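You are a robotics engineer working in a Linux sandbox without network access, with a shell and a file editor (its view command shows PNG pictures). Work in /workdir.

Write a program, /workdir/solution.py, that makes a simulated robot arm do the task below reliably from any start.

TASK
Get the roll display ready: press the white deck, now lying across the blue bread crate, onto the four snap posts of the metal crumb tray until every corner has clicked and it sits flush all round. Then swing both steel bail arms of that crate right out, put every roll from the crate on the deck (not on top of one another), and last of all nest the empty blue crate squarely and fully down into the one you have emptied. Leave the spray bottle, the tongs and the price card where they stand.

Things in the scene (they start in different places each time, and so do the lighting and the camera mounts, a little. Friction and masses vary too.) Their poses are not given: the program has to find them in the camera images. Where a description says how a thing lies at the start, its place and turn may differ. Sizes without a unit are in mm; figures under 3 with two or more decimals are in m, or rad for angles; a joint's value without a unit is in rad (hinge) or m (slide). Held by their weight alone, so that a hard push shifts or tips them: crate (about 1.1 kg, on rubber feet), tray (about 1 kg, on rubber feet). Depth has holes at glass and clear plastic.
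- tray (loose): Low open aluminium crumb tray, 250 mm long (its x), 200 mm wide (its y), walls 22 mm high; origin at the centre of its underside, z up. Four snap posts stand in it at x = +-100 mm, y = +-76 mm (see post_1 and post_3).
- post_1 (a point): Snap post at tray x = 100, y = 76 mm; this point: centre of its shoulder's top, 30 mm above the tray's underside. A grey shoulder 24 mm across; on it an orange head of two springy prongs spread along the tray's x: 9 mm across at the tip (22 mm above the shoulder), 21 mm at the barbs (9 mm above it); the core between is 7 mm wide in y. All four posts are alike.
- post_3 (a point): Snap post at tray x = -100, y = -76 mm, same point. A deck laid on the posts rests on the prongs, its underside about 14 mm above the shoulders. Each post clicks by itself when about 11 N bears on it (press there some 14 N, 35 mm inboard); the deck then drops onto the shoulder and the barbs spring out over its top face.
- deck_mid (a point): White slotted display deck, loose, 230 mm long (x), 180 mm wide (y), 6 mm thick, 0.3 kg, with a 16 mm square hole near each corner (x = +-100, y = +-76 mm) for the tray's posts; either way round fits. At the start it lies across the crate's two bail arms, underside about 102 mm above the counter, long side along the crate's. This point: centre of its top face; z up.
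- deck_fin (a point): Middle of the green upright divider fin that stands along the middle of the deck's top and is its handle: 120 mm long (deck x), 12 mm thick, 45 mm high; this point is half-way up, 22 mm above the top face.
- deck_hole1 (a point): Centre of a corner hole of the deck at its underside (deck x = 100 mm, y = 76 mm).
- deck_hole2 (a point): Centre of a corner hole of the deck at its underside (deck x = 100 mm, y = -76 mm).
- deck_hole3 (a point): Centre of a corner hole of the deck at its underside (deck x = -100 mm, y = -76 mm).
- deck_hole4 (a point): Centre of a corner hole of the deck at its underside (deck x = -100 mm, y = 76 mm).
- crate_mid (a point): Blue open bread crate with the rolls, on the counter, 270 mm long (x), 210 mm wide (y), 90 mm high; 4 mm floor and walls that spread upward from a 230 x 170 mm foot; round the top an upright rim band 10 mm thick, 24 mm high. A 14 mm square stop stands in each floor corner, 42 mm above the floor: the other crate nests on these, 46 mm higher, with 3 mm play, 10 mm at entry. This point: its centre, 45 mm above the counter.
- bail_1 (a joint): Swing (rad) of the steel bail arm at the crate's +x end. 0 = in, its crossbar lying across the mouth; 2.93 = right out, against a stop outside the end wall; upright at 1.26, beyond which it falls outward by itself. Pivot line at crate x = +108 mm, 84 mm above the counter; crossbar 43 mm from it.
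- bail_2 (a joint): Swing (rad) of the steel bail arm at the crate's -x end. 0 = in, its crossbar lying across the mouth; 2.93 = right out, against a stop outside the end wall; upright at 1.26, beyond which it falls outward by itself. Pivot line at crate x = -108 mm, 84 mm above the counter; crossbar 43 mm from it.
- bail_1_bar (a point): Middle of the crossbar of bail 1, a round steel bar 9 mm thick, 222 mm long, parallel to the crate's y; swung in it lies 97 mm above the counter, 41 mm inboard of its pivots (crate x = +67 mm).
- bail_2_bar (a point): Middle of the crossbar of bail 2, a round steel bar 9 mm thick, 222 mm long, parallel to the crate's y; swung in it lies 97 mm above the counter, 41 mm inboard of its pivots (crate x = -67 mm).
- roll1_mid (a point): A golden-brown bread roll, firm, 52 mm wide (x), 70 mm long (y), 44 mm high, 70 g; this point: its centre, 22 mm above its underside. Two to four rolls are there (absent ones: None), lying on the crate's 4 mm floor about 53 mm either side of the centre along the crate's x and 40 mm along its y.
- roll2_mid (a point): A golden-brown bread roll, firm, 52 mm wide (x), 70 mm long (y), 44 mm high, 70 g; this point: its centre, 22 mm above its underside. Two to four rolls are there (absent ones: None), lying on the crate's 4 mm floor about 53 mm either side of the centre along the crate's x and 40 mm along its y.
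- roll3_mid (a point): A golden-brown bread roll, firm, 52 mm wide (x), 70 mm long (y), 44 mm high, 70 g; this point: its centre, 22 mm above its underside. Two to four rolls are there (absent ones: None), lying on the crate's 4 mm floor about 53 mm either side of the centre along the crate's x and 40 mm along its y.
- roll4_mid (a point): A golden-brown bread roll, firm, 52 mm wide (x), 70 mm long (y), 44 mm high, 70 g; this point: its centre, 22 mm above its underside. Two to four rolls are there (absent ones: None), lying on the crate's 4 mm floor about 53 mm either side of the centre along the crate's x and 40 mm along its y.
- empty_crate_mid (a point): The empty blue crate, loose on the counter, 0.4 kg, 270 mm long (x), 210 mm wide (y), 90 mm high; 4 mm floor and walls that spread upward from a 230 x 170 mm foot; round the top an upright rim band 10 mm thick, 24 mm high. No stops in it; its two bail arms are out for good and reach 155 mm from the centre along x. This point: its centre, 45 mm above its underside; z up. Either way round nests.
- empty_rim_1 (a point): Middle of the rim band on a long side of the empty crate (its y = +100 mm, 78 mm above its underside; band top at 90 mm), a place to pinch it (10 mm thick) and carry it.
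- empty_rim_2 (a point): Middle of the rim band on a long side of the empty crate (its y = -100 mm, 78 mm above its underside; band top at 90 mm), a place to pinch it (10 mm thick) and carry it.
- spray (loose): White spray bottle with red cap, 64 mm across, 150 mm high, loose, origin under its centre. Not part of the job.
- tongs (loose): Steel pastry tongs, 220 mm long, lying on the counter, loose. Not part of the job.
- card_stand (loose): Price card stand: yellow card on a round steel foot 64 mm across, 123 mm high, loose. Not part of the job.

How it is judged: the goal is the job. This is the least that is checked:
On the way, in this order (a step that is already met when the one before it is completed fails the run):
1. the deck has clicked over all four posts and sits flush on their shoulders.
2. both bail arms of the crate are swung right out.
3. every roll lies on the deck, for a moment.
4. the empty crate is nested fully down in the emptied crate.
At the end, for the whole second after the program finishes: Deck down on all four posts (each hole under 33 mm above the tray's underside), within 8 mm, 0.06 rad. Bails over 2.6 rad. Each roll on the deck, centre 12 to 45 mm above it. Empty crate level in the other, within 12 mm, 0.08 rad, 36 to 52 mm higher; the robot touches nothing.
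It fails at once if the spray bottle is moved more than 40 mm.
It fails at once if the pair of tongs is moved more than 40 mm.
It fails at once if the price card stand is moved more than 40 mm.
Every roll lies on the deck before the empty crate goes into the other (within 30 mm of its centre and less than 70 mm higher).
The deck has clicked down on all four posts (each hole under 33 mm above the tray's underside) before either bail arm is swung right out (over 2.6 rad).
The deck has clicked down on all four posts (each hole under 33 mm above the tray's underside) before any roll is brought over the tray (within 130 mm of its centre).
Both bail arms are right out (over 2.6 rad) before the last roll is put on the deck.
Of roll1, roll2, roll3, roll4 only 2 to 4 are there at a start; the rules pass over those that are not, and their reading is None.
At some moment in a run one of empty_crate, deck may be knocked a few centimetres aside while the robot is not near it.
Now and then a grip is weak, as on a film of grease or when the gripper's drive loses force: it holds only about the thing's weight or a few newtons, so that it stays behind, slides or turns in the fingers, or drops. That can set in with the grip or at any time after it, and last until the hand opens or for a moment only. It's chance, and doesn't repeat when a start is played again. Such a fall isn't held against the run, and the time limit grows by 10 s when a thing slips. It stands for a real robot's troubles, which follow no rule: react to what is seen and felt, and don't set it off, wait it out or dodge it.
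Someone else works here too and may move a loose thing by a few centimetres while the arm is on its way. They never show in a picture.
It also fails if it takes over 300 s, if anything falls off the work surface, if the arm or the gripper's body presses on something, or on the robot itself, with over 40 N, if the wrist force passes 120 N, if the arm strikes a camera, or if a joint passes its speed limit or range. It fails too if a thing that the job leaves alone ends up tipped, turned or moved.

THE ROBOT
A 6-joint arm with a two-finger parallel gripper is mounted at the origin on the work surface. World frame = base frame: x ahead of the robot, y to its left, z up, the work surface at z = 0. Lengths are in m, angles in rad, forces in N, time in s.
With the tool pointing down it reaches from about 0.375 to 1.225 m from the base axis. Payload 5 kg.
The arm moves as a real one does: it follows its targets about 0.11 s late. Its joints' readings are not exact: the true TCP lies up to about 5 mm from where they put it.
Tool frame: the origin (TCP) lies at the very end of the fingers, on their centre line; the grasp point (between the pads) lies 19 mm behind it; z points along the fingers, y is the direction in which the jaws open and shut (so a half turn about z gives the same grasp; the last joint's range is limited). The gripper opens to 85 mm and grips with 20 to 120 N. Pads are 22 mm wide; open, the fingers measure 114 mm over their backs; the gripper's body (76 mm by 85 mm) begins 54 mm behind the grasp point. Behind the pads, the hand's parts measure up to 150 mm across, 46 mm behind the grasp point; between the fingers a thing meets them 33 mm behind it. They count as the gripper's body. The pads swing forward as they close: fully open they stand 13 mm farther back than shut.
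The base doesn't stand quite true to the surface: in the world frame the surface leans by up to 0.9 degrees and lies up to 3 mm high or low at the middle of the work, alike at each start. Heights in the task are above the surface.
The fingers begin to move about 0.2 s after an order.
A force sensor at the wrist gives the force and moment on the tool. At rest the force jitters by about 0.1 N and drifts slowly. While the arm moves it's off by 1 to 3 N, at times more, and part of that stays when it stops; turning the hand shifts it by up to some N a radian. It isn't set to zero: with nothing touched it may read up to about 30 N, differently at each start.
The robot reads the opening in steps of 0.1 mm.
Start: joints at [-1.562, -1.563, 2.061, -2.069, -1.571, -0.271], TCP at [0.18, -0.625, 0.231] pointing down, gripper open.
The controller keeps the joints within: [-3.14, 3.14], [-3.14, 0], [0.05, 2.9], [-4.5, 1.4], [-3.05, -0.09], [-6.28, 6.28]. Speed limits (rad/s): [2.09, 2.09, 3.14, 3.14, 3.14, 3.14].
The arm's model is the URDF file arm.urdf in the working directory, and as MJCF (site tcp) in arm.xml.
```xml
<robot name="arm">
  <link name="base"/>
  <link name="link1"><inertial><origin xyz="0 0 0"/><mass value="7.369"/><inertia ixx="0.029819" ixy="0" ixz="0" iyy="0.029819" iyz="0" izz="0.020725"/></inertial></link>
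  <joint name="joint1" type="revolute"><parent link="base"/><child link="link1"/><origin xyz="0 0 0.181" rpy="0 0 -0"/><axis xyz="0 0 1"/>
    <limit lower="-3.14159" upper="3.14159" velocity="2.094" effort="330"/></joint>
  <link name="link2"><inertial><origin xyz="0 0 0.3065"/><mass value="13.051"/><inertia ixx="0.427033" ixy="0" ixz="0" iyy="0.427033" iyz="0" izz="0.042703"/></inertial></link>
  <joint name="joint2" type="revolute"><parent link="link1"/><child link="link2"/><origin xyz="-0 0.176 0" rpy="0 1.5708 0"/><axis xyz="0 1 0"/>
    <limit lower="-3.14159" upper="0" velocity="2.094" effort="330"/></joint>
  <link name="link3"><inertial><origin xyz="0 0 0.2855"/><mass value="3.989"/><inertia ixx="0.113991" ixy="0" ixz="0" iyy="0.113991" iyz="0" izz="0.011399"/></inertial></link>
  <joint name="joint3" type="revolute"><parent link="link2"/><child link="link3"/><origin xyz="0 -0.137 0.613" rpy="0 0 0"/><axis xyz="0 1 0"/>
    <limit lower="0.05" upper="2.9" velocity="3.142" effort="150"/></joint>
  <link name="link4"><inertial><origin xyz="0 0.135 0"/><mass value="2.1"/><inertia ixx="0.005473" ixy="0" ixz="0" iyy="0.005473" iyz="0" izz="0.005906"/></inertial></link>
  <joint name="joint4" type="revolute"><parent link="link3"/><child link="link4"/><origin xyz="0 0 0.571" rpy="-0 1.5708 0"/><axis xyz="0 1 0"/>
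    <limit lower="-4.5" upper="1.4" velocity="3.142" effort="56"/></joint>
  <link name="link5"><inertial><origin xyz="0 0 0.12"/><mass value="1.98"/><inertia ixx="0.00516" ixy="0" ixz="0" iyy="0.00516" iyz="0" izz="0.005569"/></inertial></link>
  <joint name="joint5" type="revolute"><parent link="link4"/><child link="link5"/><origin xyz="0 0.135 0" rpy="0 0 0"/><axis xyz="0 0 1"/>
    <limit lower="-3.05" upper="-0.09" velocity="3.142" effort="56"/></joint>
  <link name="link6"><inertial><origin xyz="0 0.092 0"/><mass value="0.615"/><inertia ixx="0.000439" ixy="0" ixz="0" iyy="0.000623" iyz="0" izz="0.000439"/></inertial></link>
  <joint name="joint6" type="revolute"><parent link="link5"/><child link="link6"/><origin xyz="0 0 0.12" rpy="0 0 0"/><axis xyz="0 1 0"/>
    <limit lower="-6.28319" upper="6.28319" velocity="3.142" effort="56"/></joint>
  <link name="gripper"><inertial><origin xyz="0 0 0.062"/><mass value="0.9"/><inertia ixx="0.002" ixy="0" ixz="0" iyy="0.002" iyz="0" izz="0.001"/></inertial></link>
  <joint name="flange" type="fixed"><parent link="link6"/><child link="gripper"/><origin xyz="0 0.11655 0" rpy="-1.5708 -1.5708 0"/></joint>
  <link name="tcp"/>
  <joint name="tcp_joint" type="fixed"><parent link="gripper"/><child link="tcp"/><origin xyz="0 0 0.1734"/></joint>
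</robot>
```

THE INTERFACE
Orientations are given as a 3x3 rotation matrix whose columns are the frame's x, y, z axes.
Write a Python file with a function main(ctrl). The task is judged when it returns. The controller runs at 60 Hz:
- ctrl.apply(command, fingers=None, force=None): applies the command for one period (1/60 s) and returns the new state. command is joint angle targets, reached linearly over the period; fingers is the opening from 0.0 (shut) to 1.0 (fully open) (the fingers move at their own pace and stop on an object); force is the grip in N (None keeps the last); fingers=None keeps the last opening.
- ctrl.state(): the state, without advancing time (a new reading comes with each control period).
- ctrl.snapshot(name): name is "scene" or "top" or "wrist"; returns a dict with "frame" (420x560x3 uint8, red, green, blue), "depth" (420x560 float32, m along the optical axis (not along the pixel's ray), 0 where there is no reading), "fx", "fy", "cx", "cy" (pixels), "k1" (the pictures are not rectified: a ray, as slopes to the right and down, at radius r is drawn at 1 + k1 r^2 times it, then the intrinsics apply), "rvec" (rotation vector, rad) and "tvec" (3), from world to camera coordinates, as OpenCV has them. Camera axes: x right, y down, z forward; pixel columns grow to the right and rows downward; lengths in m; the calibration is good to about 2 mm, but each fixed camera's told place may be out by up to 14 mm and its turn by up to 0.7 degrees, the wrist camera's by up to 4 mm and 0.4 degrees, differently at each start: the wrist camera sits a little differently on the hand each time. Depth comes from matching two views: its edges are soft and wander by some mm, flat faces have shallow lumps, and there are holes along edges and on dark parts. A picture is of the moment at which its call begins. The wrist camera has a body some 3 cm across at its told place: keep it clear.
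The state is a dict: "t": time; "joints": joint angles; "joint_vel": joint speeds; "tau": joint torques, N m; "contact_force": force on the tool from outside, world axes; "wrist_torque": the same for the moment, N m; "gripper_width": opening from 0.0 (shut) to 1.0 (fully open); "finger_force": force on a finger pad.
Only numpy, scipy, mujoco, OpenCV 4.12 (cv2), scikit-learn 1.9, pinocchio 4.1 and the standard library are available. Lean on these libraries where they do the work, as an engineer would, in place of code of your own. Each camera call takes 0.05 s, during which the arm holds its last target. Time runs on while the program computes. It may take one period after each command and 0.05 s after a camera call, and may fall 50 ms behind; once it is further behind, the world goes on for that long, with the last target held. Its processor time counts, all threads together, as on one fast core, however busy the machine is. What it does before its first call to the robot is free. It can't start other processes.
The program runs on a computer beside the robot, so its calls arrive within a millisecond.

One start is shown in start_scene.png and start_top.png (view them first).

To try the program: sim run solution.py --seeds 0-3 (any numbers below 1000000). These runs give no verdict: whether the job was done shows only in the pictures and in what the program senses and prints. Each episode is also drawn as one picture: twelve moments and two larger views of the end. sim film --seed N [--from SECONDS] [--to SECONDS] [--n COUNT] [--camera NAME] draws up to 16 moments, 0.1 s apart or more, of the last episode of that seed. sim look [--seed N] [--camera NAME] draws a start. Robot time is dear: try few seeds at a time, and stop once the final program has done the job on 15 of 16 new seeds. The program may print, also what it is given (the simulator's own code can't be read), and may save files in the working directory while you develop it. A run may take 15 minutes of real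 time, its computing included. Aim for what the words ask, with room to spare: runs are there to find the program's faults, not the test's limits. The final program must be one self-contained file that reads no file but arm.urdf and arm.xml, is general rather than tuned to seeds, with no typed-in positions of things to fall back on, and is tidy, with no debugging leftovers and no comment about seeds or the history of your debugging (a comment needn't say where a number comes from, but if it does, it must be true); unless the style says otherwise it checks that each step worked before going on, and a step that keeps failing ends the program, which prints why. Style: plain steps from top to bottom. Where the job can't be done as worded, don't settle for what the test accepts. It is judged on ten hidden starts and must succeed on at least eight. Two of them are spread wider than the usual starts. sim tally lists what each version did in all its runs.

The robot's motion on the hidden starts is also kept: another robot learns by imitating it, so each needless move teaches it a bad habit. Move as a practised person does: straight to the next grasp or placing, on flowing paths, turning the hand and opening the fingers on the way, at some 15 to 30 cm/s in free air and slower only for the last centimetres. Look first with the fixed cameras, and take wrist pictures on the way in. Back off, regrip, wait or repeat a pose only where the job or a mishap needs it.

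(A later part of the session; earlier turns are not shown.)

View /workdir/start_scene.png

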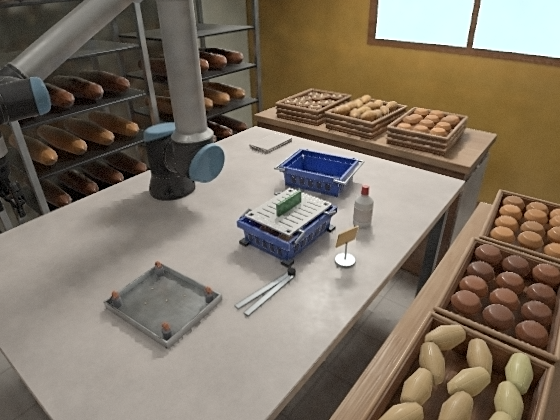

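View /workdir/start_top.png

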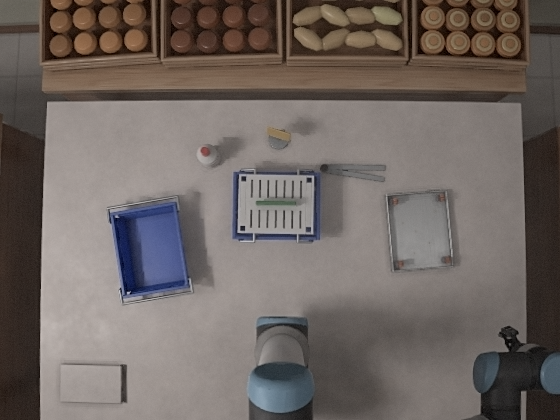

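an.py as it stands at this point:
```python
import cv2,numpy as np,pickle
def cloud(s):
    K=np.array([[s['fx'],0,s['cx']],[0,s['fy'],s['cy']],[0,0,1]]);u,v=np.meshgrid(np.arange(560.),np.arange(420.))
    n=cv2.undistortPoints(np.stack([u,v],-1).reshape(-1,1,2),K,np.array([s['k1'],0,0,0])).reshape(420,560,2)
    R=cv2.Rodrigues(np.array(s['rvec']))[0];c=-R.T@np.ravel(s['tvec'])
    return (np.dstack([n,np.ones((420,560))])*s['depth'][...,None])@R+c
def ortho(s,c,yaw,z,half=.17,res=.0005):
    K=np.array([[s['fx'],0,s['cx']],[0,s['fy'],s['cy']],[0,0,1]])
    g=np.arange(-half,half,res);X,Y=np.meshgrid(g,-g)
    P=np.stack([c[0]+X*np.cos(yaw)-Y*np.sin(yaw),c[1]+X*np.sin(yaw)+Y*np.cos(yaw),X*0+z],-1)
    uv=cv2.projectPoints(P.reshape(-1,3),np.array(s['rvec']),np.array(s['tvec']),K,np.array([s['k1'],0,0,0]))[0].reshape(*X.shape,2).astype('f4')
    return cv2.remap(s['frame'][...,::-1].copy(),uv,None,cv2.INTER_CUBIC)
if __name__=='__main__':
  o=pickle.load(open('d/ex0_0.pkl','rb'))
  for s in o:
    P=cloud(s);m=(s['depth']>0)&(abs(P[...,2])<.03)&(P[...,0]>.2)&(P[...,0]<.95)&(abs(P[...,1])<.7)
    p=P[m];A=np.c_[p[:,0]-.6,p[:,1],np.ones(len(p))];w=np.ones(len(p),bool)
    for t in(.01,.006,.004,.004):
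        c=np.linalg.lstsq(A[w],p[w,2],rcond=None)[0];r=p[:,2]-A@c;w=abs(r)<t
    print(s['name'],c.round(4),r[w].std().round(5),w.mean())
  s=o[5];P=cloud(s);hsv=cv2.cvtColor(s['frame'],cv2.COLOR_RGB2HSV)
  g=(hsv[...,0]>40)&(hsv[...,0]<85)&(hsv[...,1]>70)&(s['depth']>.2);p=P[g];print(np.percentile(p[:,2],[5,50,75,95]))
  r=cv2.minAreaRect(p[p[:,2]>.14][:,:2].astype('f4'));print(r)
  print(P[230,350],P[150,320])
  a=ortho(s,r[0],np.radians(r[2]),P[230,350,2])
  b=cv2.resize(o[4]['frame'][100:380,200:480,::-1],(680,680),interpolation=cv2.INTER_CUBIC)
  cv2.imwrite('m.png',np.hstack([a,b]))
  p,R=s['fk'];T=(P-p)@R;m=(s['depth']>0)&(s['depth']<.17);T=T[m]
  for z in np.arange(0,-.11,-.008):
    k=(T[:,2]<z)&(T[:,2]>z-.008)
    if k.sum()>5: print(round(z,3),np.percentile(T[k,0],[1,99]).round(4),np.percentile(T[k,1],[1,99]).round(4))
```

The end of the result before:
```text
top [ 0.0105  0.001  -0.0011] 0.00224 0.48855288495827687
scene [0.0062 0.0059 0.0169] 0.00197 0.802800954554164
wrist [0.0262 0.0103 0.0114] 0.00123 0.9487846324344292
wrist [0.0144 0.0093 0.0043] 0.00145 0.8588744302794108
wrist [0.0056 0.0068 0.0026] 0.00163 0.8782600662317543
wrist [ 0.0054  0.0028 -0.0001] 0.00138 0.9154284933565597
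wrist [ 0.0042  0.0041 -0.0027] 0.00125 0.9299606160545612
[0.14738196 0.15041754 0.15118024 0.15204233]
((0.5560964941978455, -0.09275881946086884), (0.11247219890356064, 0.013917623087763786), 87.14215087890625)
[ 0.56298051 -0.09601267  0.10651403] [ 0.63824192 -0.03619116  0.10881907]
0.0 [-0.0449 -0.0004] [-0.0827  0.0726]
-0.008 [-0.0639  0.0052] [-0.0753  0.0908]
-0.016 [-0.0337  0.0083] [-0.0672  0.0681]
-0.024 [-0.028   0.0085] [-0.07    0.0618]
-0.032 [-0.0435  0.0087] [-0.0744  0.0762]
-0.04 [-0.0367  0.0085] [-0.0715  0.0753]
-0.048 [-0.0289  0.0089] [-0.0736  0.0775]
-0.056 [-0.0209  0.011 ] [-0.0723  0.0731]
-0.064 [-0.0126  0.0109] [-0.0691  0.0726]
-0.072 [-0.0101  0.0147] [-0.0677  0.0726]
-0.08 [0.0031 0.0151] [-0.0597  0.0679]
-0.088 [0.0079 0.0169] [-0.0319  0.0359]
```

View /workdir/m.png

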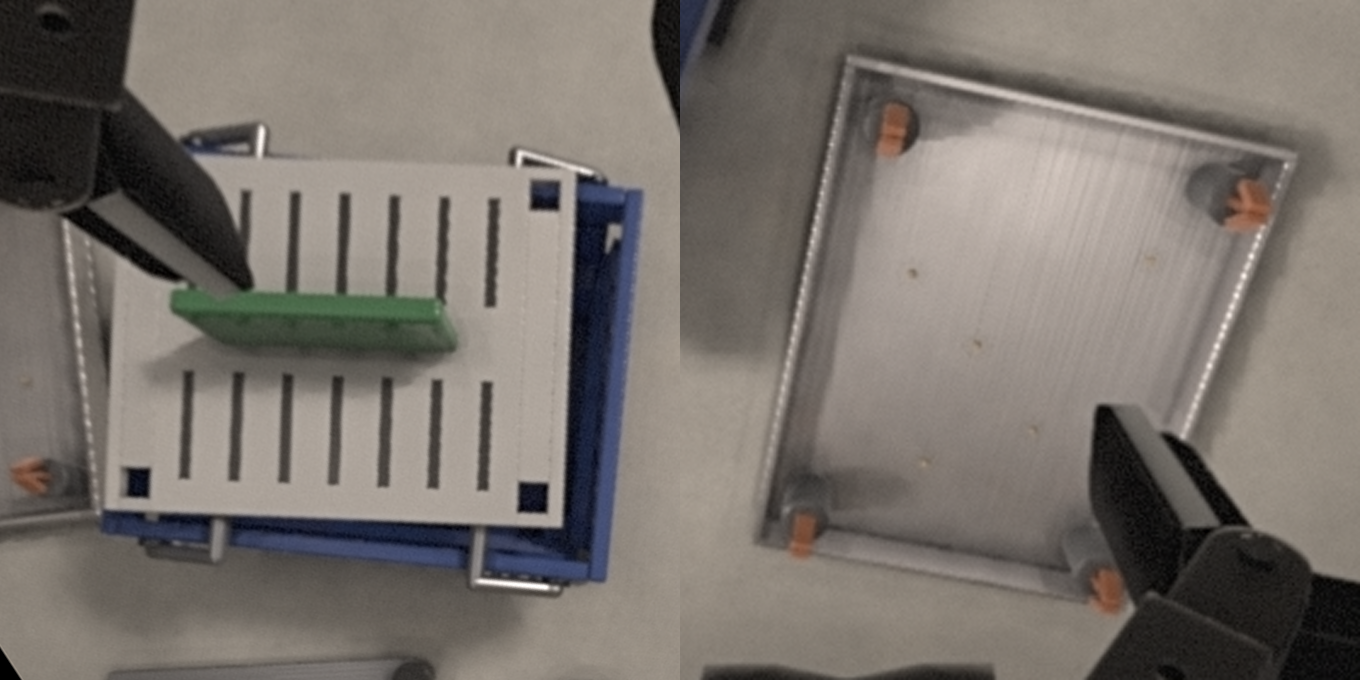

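```bash
cd /workdir; cat > base.py <<'E'
import cv2
import mujoco
import numpy as np
from scipy.spatial import cKDTree

DT = 1 / 60
MODEL = mujoco.MjModel.from_xml_path("arm.xml")
DATA = mujoco.MjData(MODEL)
cv2.setNumThreads(1)

def rot(vector):
    return cv2.Rodrigues(np.asarray(vector, float))[0]

def pose(R=np.eye(3), p=(0, 0, 0)):
    T = np.eye(4)
    T[:3, :3], T[:3, 3] = R, p
    return T

def to_world(T, points):
    return np.asarray(points, float) @ T[:3, :3].T + T[:3, 3]

def to_local(T, points):
    return (np.asarray(points, float) - T[:3, 3]) @ T[:3, :3]

def wrap(angle, period=2 * np.pi):
    return (angle + period / 2) % period - period / 2

DOWN = np.diag([1.0, -1.0, -1.0])

def hand_pose(x):
    return pose(rot([x[4], x[5], 0]) @ rot([0, 0, x[3]]) @ DOWN, x[:3])

def forward(q):
    DATA.qpos[:] = q
    mujoco.mj_kinematics(MODEL, DATA)
    return pose(DATA.site_xmat[0].reshape(3, 3), DATA.site_xpos[0])

def inverse(T, q):
    q, J = np.array(q), np.zeros((6, 6))
    for _ in range(20):
        now = forward(q)
        error = np.r_[T[:3, 3] - now[:3, 3], cv2.Rodrigues(T[:3, :3] @ now[:3, :3].T)[0].ravel()]
        if np.abs(error).max() < 2e-5:
            break
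        mujoco.mj_comPos(MODEL, DATA)
        mujoco.mj_jacSite(MODEL, DATA, J[:3], J[3:], 0)
        q += np.linalg.solve(J, error)
    return q
E
cat > ex1.py <<'E'
exec(open('base.py').read())
import pickle,os
from an import cloud
def main(ctrl):
    out=[];log=[]
    def snap(n,tag=''):
        st=ctrl.state(); s=ctrl.snapshot(n); s['st']=st; s['name']=n; s['tag']=tag; s['T']=forward(st['joints']); out.append(s); return s
    top=snap('top');snap('scene');w=snap('wrist')
    R=rot(w['rvec']);print('cam',to_local(w['T'],-R.T@np.ravel(w['tvec'])),cv2.Rodrigues(w['T'][:3,:3].T@R.T)[0].ravel(),w['fx'],w['cx'],w['cy'],w['k1'])
    S={'q':np.array(ctrl.state()['joints'])};T=w['T'];S['x']=np.r_[T[:3,3],np.arctan2(T[1,0],T[0,0]),0,0]
    def ap(**k):
        st=ctrl.apply(S['q'],**k);log.append((st,S['x'].copy()))
    def go(x,T,shots=(),tag=''):
        x=np.array(x,float);a=S['x'].copy();n=int(T*60)
        for i in range(n):
            u=(i+1)/n;u=u**3*(10-15*u+6*u*u);S['x']=a+(x-a)*u;S['q']=inverse(hand_pose(S['x']),S['q']);ap()
            if i in [int(f*n) for f in shots]: snap('wrist',tag)
        for i in range(15):ap()
    def fin(s):
        P=cloud(s);h=cv2.cvtColor(s['frame'],cv2.COLOR_RGB2HSV)
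        g=(h[...,0]>40)&(h[...,0]<85)&(h[...,1]>60)&(s['depth']>.1)&(P[...,2]>.09)&(P[...,0]<.95);p=P[g];zt=np.percentile(p[:,2],80);p=p[p[:,2]>zt-.008]
        (x,y),(a,b),an=cv2.minAreaRect(p[:,:2].astype('f4'));an=np.radians(an)+(np.pi/2 if b>a else 0)
        return x,y,zt,wrap(an+np.pi/2,np.pi)-np.pi/2
    x,y,z,a=fin(top);P=cloud(top);h=cv2.cvtColor(top['frame'],cv2.COLOR_RGB2HSV)
    m=(h[...,0]<16)&(h[...,1]>80)&(P[...,2]>0)&(P[...,2]<.06)&(P[...,0]<.8)&(P[...,0]>.3)&(abs(P[...,1])<.7)&(np.hypot(P[...,0]-x,P[...,1]-y)>.15)
    (tx,ty),(l,b),an=cv2.minAreaRect(P[m][:,:2].astype('f4'));ta=wrap(np.radians(an)+(np.pi/2 if b>l else 0),np.pi);print(x,y,z,a,'tray',tx,ty,l,b,ta)
    go([x,y,.24,a,0,0],3,(.6,.75),'in');s=snap('wrist','above');x,y,z,a=fin(s);print(x,y,z,a)
    go([x,y,z-.032,a,0,0],1.2,(.5,),'down')
    ap(fingers=0,force=80)
    for i in range(70):ap()
    snap('wrist','held');go([x,y,z,a,0,0],.8);snap('wrist','lifted');snap('top');snap('scene')
    sg=np.sign(ty-y);go([tx+sg*.1*np.sin(ta),ty-sg*.1*np.cos(ta),z,ta,0,0],2,(.4,.6,.8),'carry');snap('wrist','stage');snap('top');snap('scene')
    go([tx,ty,z-.055,ta,0,0],1.2,(.3,),'over');snap('wrist','hover')
    go([tx,ty,z-.072,ta,0,0],.8);snap('wrist','low');ap(fingers=.5)
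    for i in range(50):ap()
    go([tx,ty,.2,ta,0,0],1.2);snap('wrist','released');ap(fingers=0)
    go([x,y,.22,a,0,0],2,(.5,.7),'tocrate');snap('wrist','crate');snap('top');snap('scene');ap(fingers=.8)
    go([x,y,.2,a+np.pi/2,0,0],2);snap('wrist','crate2')
    n=len([f for f in os.listdir('d') if f.startswith('ex1')])
    pickle.dump((out,log),open(f'd/ex1_{n}.pkl','wb'))
E
python - <<'E'
s=open('/workdir/ex1.py').read().replace("exec(open('base.py').read())",open('/workdir/base.py').read()).replace("from an import cloud",open('/workdir/an.py').read().split('def ortho')[0])
open('/workdir/ex1.py','w').write(s)
E
sim run ex1.py --seeds 5
cat > mont.py <<'E'
import cv2,numpy as np,pickle,sys
o=pickle.load(open(sys.argv[1],'rb'))[0]
idx=eval(sys.argv[2]) if len(sys.argv)>2 else range(len(o))
ims=[]
for i in idx:
    s=o[i];im=s['frame'][...,::-1].copy();cv2.putText(im,f"{i} {s.get('tag','')} {s['st']['t']:.1f}",(5,20),0,.7,(0,255,255),2);ims.append(im)
while len(ims)%3: ims.append(ims[0]*0)
cv2.imwrite(sys.argv[3] if len(sys.argv)>3 else 'm.png',np.vstack([np.hstack(ims[i:i+3]) for i in range(0,len(ims),3)]))
E
python mont.py d/ex1_0.pkl "range(2,14)"; python mont.py d/ex1_0.pkl "range(14,26)" m2.png
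```

View /workdir/m.png

View /workdir/m2.png

```text
seed 5: ran (21.3 s, 0.13 s of it while the program computed)
  peaks (forces smoothed over 0.04 s; joint_speed as a share of its limit): {'wrist_N': 4.33, 'joint_speed': 0.53}
  printed:
    cam [ 0.07472614  0.00428577 -0.14323991] [-0.23580218 -0.23800728  1.55781362] 326.0621620417741 279.36413297139535 202.50818060794876 0.025322596091416513
    0.533800482749939 0.09119760245084763 0.134321604170991 -1.602902331632456 tray 0.47376030683517456 0.3646852374076843 0.1648780256509781 0.21100738644599915 -0.14223543907949665
    0.5302910804748535 0.09012134373188019 0.14723828007341122 -1.6631251923107442
seed 5 drawn, picture: /workdir/pics/film_2_5.png
1 run
```

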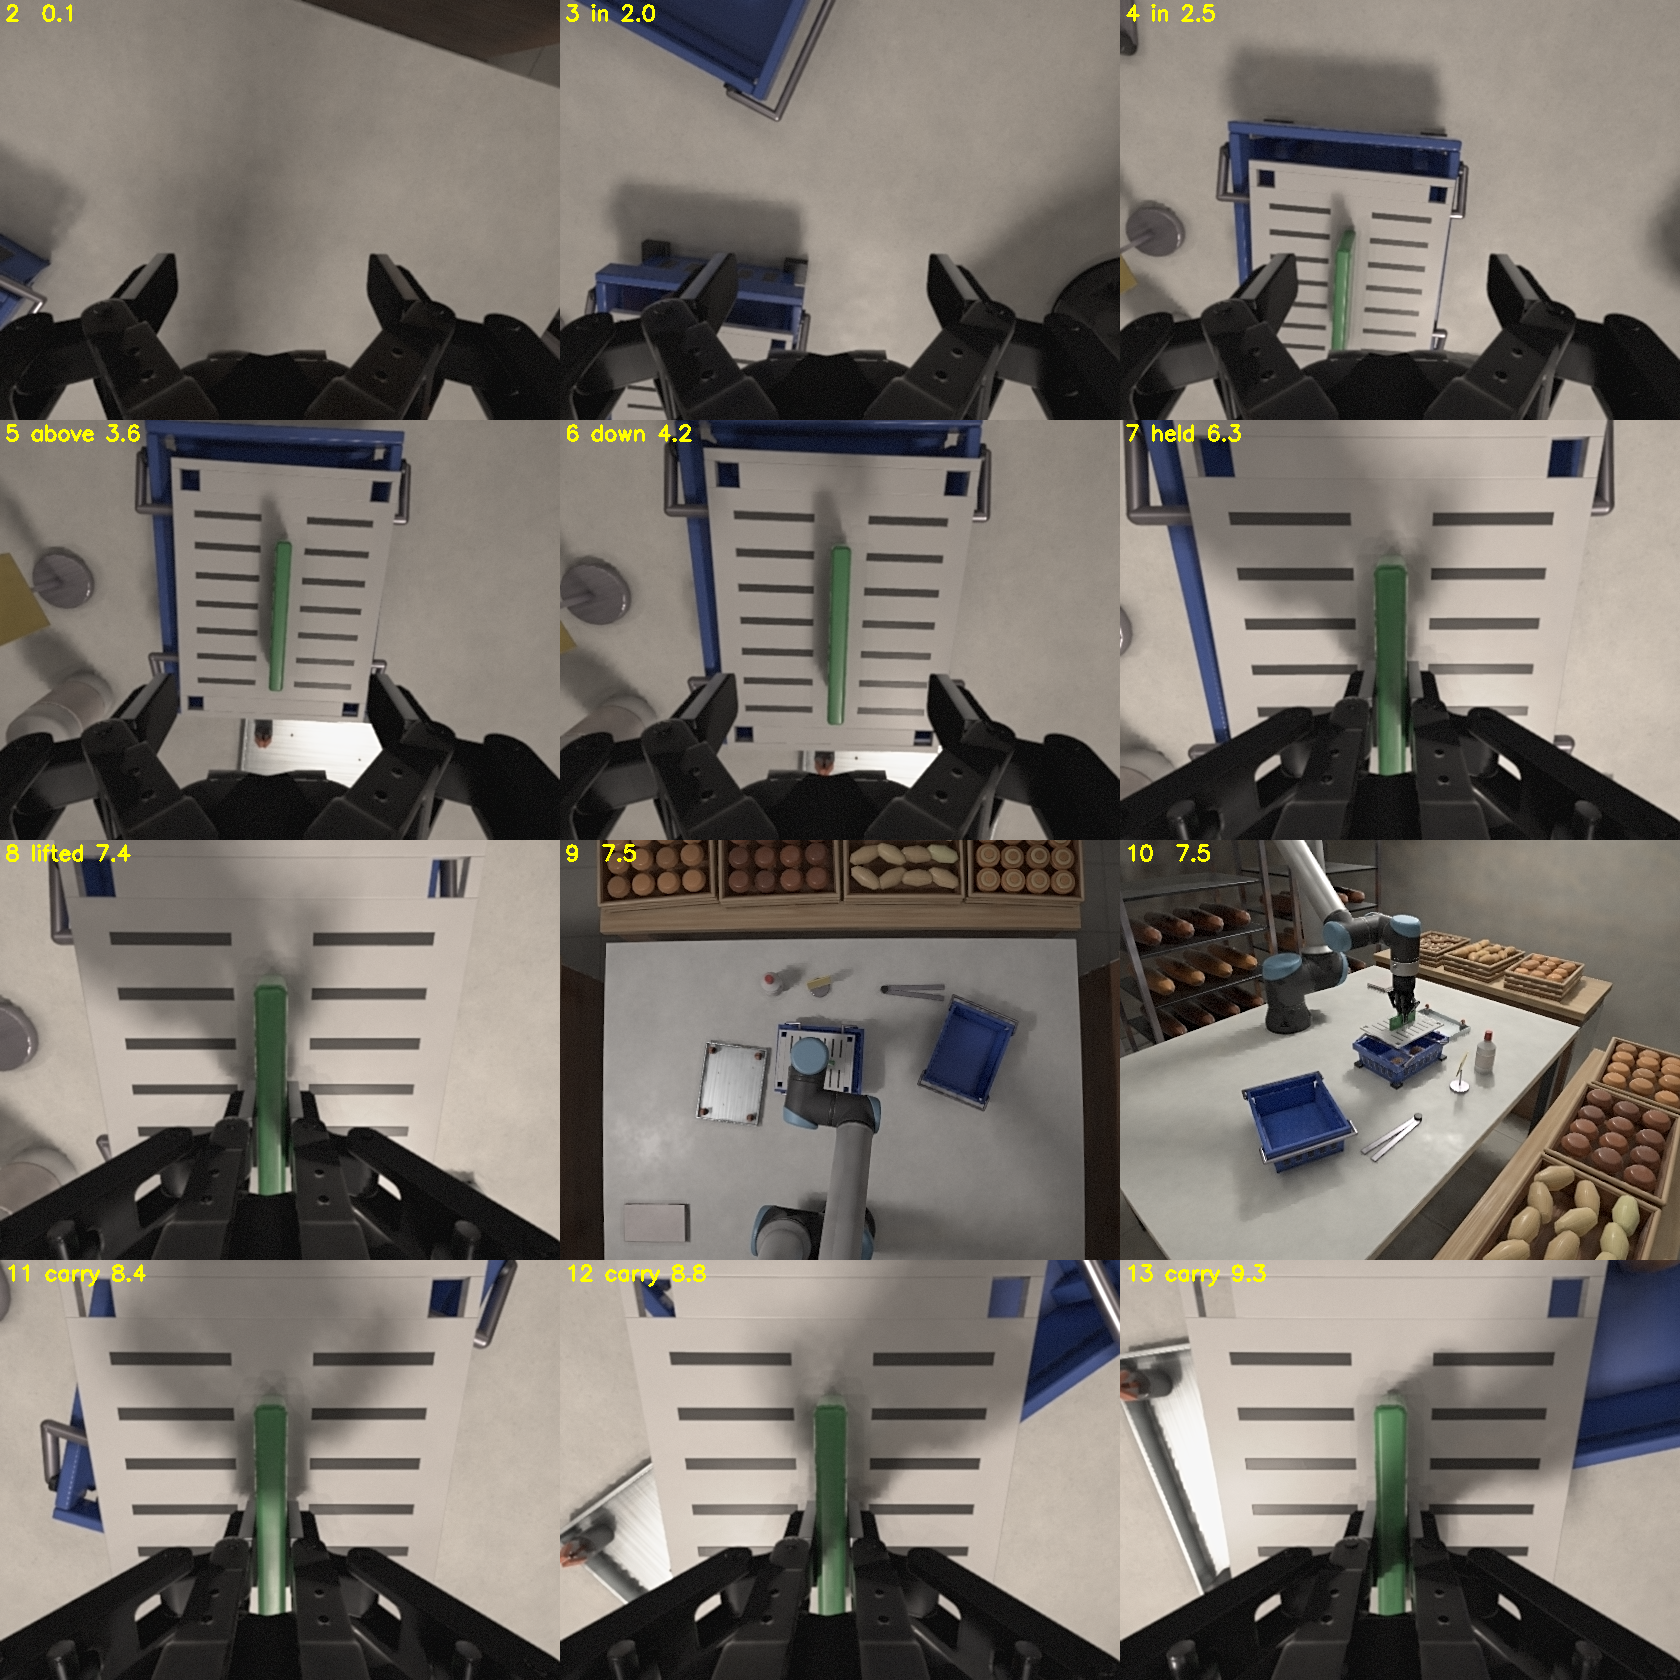

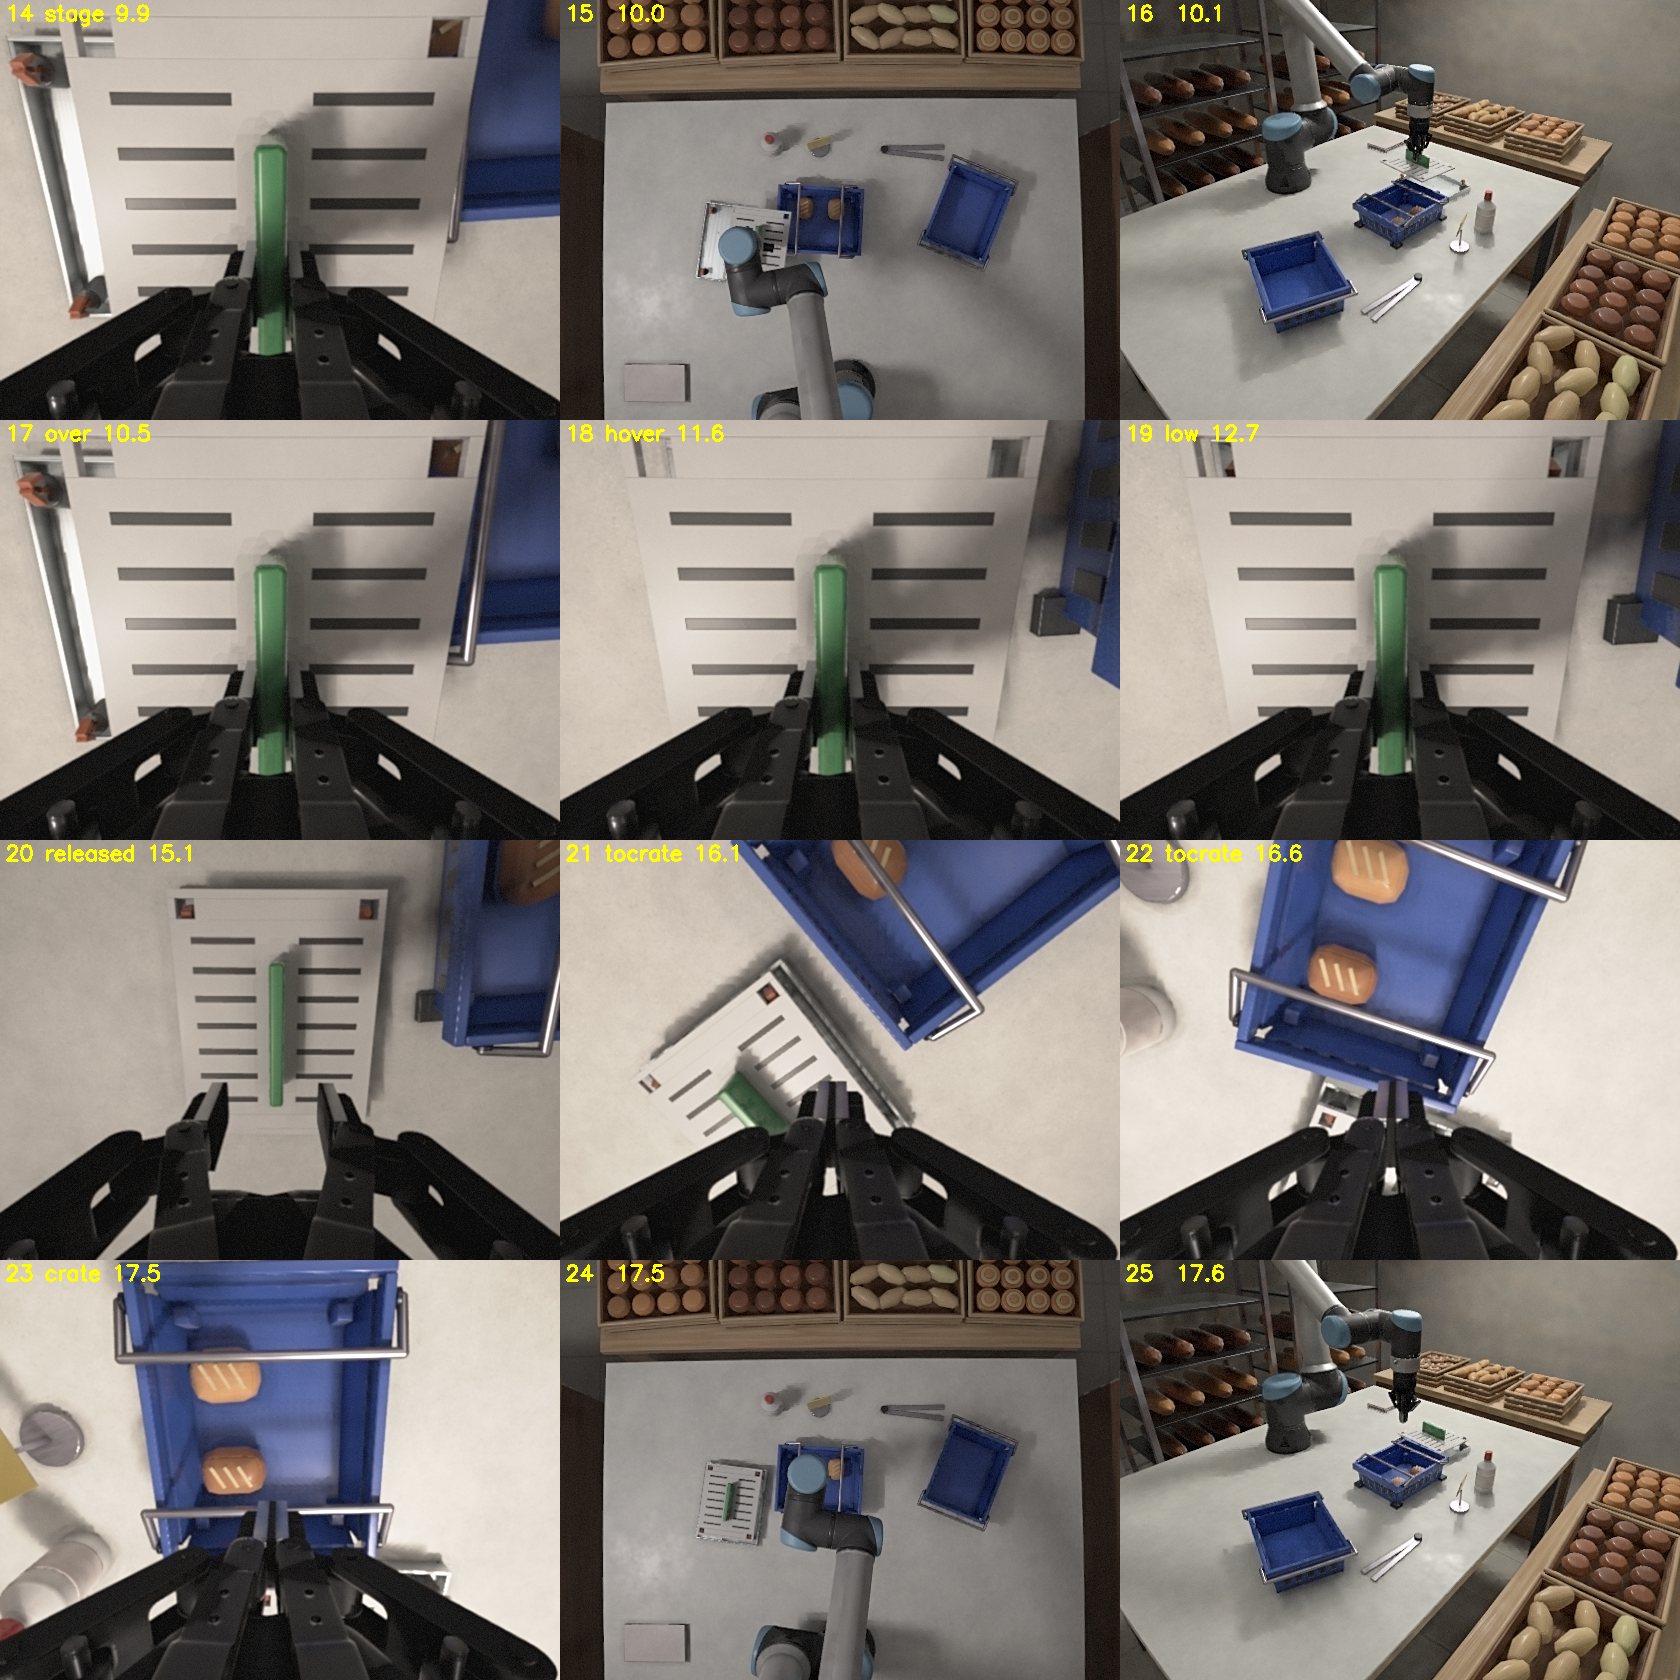

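```bash
cd /workdir; cat > a2.py <<'E'
exec(open('base.py').read())
from an import *
np.set_printoptions(precision=4,suppress=True,linewidth=150)
o,log=pickle.load(open('d/ex1_0.pkl','rb'));o0=pickle.load(open('d/ex0_0.pkl','rb'))
z=[cv2.resize(s['frame'][235:325,c:c+90,::-1],None,fx=4.5,fy=4.5,interpolation=0) for s in(o0[2],o[2]) for c in(120,340)]
print(len(o))
s=o[23];P=cloud(s);h=cv2.cvtColor(s['frame'],cv2.COLOR_RGB2HSV)
ok=(s['depth']>.17);p=P[ok];col=s['frame'][ok][:,::-1]
b=(h[...,0]>100)&(h[...,0]<130)&(h[...,1]>90)&ok
r=cv2.minAreaRect(P[b&(P[...,2]>.075)][:,:2].astype('f4'));print(r)
T=pose(rot([0,0,-1.62]),[.535,.075,0]);L=to_local(T,p)
def sc(a,b,m,k=2700):
    im=np.full((405,810,3),255,'u1');u=(a[m]*k+405).astype(int);v=(380-b[m]*k).astype(int);g=(u>=0)&(u<810)&(v>=0)&(v<405);im[v[g],u[g]]=col[m][g]
    for q in np.arange(-.14,.15,.02): im[::6,int(q*k+405)]=0
    for q in np.arange(0,.14,.02): im[int(380-q*k),::6]=0
    return im
A=np.hstack([sc(L[:,0],L[:,2],abs(L[:,1]-.04)<.008),sc(L[:,1],L[:,2],abs(L[:,0]+.055)<.01)])
B=np.hstack([sc(L[:,0],L[:,2],abs(L[:,1]+.04)<.02),sc(L[:,1],L[:,2],abs(L[:,0])<.02)])
cv2.imwrite('m.png',np.vstack([np.hstack(z),A,B]))
cv2.imwrite('m2.png',np.hstack([cv2.resize(s['frame'][60:280,150:330,::-1],None,fx=4,fy=4),cv2.resize(o[14]['frame'][20:130,0:90,::-1],None,fx=8,fy=8)]))
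for s in o:
    P=cloud(s);m=(s['depth']>0)&(abs(P[...,2])<.03)&(P[...,0]>.2)&(P[...,0]<.95)&(abs(P[...,1])<.7)
    p=P[m];A=np.c_[p[:,0]-.55,p[:,1],np.ones(len(p))];w=np.ones(len(p),bool)
    for t in(.01,.006,.004,.004):
        c=np.linalg.lstsq(A[w],p[w,2],rcond=None)[0];r=p[:,2]-A@c;w=abs(r)<t
    print(s['name'],s['tag'],c.round(4),r[w].std().round(5),w.sum())
for st,x in log[::6]:
    if 4.6<st['t']<8 or 11.5<st['t']<14: print(round(st['t'],2),round(x[2],4),round(forward(st['joints'])[2,3],4),st['contact_force'].round(1),st['wrist_torque'].round(2),round(st['gripper_width']*85,1),round(st['finger_force'],1))
E
python a2.py
```

View /workdir/m.png

View /workdir/m2.png

```text
27
((0.5399224758148193, 0.0705232098698616), (0.25596538186073303, 0.21431314945220947), 84.51998901367188)
top  [ 0.0131 -0.0023 -0.0069] 0.00225 39878
scene  [ 0.0089 -0.0072  0.0001] 0.00193 45053
wrist  [ 0.0158  0.0022 -0.0021] 0.00085 61690
wrist in [ 0.0137  0.001  -0.005 ] 0.00101 117496
wrist in [ 0.0121  0.0014 -0.0056] 0.00091 115658
wrist above [ 0.0118  0.0029 -0.0058] 0.00112 91757
wrist down [ 0.0116  0.0014 -0.0059] 0.00088 81453
wrist held [ 0.0118  0.0004 -0.0055] 0.00076 50145
wrist lifted [ 0.0119  0.0005 -0.0056] 0.00078 57874
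top  [ 0.0134 -0.0019 -0.0065] 0.00224 38098
scene  [ 0.0083 -0.0073  0.0003] 0.00193 44571
wrist carry [ 0.0113  0.0003 -0.0057] 0.00077 54526
wrist carry [ 0.008   0.0054 -0.0068] 0.00137 45722
wrist carry [ 0.0219 -0.0044 -0.0022] 0.00179 48725
wrist stage [ 0.0243 -0.0043 -0.0018] 0.00157 47475
top  [ 0.0133 -0.0021 -0.0069] 0.00223 36809
scene  [ 0.0087 -0.0071  0.0003] 0.00196 44096
wrist over [ 0.0221 -0.0049 -0.0022] 0.00158 45477
wrist hover [ 0.0101 -0.0016 -0.0056] 0.00077 53106
wrist low [ 0.0101 -0.0017 -0.0055] 0.00077 56886
wrist released [ 0.0112 -0.0033 -0.0049] 0.00115 105025
wrist tocrate [ 0.0136 -0.0063 -0.0038] 0.00157 110683
wrist tocrate [ 0.0128 -0.0047 -0.0044] 0.00159 104083
wrist crate [ 0.0122 -0.0006 -0.005 ] 0.00148 100889
top  [ 0.0127 -0.0027 -0.007 ] 0.00224 35852
scene  [ 0.0086 -0.0067  0.0004] 0.00193 44325
wrist crate2 [ 0.0088  0.0029 -0.005 ] 0.00176 85847
4.63 0.1219 0.1333 [  4.1 -12.9  -3.9] [-0.88 -0.08 -0.54] 85.0 0.0
4.73 0.1167 0.123 [  2.8 -12.1  -3. ] [-0.88 -0.07 -0.53] 85.0 0.0
4.83 0.1153 0.1174 [  2.4 -13.2  -3.6] [-0.88 -0.06 -0.54] 85.0 0.0
4.93 0.1152 0.1155 [  2.3 -13.2  -3. ] [-0.87 -0.06 -0.52] 85.0 0.0
5.03 0.1152 0.1152 [  2.7 -13.1  -2.5] [-0.86 -0.06 -0.53] 85.0 0.0
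5.13 0.1152 0.1152 [  2.6 -13.3  -2.4] [-0.86 -0.07 -0.51] 85.0 0.0
5.23 0.1152 0.1152 [  2.8 -13.3  -2.5] [-0.86 -0.08 -0.53] 85.0 0.0
5.33 0.1152 0.1152 [  2.8 -13.3  -2.7] [-0.86 -0.07 -0.53] 83.7 0.0
5.43 0.1152 0.1152 [  2.8 -13.2  -2.4] [-0.86 -0.07 -0.53] 70.6 0.0
5.53 0.1152 0.1152 [  2.8 -13.3  -2.5] [-0.87 -0.07 -0.53] 56.3 0.0
5.63 0.1152 0.1152 [  2.7 -13.3  -2.5] [-0.87 -0.08 -0.53] 41.2 0.0
5.73 0.1152 0.1152 [  2.8 -13.2  -2.5] [-0.87 -0.08 -0.53] 25.4 0.0
5.83 0.1152 0.1153 [  1.6 -12.9   5.4] [-0.81 -0.37 -0.38] 10.9 79.7
5.93 0.1152 0.1155 [  2.3 -12.6   0.5] [-0.74 -0.35 -0.44] 10.9 78.0
6.03 0.1152 0.1155 [  2.4 -12.6   0.3] [-0.74 -0.36 -0.44] 10.9 78.0
6.13 0.1152 0.1155 [  2.4 -12.6   0.4] [-0.74 -0.35 -0.44] 10.9 78.0
6.23 0.1152 0.1155 [  2.2 -12.6   0.4] [-0.74 -0.35 -0.44] 10.9 78.0
6.38 0.1153 0.1155 [  2.4 -12.6   0.4] [-0.74 -0.36 -0.45] 10.9 78.0
6.48 0.1164 0.1156 [  3.8 -12.9  -1.6] [-0.77 -0.62 -0.45] 10.9 77.8
6.58 0.1201 0.1165 [  3.  -13.5  -5.8] [-0.88 -0.07 -0.56] 10.9 77.8
6.68 0.1263 0.12 [  3.2 -13.   -5.6] [-0.9  -0.09 -0.55] 10.9 77.8
6.78 0.1337 0.126 [  2.1 -13.9  -6. ] [-0.9  -0.08 -0.54] 10.9 77.8
6.88 0.1405 0.1331 [  3.5 -12.4  -6.4] [-0.89 -0.08 -0.54] 10.9 77.8
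6.98 0.1452 0.1398 [  2.7 -13.2  -5.6] [-0.88 -0.06 -0.52] 10.9 77.8
7.08 0.1471 0.1444 [  2.2 -13.8  -5.2] [-0.9  -0.07 -0.54] 10.9 77.8
7.18 0.1472 0.1466 [  2.3 -13.5  -5.1] [-0.9  -0.07 -0.54] 10.9 77.8
7.28 0.1472 0.147 [  2.7 -14.   -5.4] [-0.91 -0.07 -0.55] 10.9 77.8
7.38 0.1472 0.147 [  2.7 -13.8  -5.6] [-0.91 -0.06 -0.54] 10.9 77.8
7.63 0.1472 0.147 [  2.7 -13.8  -5.6] [-0.91 -0.06 -0.54] 10.9 77.8
7.73 0.1472 0.147 [  2.9 -13.8  -5.8] [-0.94 -0.07 -0.53] 10.9 77.8
7.83 0.1472 0.147 [  2.6 -13.9  -6.1] [-0.95 -0.08 -0.53] 10.9 77.8
7.93 0.1472 0.147 [  3.9 -14.3  -5.7] [-0.95 -0.1  -0.52] 10.9 77.8
11.58 0.0922 0.092 [  2.7 -13.6  -5.5] [-0.95 -0.21  0.15] 10.9 77.8
11.73 0.0921 0.092 [  2.7 -13.6  -5.2] [-0.94 -0.21  0.15] 10.9 77.8
11.83 0.0908 0.0918 [  2.4 -13.7  -5. ] [-0.95 -0.19  0.17] 10.9 77.8
11.93 0.0881 0.0905 [  2.8 -14.   -5. ] [-0.96 -0.21  0.15] 10.9 77.8
12.03 0.0844 0.088 [  2.6 -14.   -4.4] [-0.96 -0.22  0.15] 10.9 77.8
12.13 0.0805 0.0844 [  3.6 -13.5  -4.6] [-0.95 -0.23  0.15] 10.9 77.8
12.23 0.0774 0.0806 [  3.  -13.6  -4.4] [-0.95 -0.23  0.15] 10.9 77.8
12.33 0.0757 0.0775 [  1.6 -13.4  -4.9] [-0.95 -0.18  0.17] 10.9 77.8
12.43 0.0752 0.0757 [  2.6 -13.9  -5.5] [-0.96 -0.22  0.16] 10.9 77.8
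12.53 0.0752 0.0751 [  2.6 -13.9  -5.4] [-0.95 -0.21  0.16] 10.9 77.8
12.63 0.0752 0.0751 [  2.5 -13.8  -5.2] [-0.95 -0.2   0.16] 10.9 77.8
12.78 0.0752 0.0751 [  2.5 -13.9  -5.2] [-0.96 -0.2   0.17] 10.9 77.8
12.88 0.0752 0.0751 [  2.4 -13.9  -5.1] [-0.95 -0.2   0.17] 10.9 77.8
12.98 0.0752 0.0751 [  2.  -13.8  -2.5] [-0.96 -0.18  0.16] 14.5 0.0
13.08 0.0752 0.0752 [  2.5 -13.8  -2.5] [-0.95 -0.19  0.16] 29.1 0.0
13.18 0.0752 0.0752 [  2.4 -14.   -2.7] [-0.96 -0.18  0.16] 42.1 0.0
13.28 0.0752 0.0753 [  2.4 -13.9  -2.7] [-0.96 -0.19  0.17] 42.5 0.0
13.38 0.0752 0.0753 [  2.4 -14.   -2.7] [-0.96 -0.19  0.17] 42.5 0.0
13.48 0.0752 0.0753 [  2.4 -13.8  -2.8] [-0.97 -0.18  0.17] 42.5 0.0
13.58 0.0752 0.0752 [  2.3 -13.9  -2.8] [-0.96 -0.19  0.17] 42.5 0.0
13.68 0.0756 0.0753 [  2.4 -14.   -2.7] [-0.96 -0.19  0.16] 42.5 0.0
13.78 0.0787 0.0758 [  2.6 -13.9  -2.9] [-0.95 -0.22  0.16] 42.5 0.0
13.88 0.0864 0.079 [  2.4 -14.   -2.9] [-0.96 -0.2   0.15] 42.5 0.0
13.98 0.0989 0.0865 [  3.2 -13.9  -3.5] [-0.95 -0.19  0.16] 42.5 0.0
```

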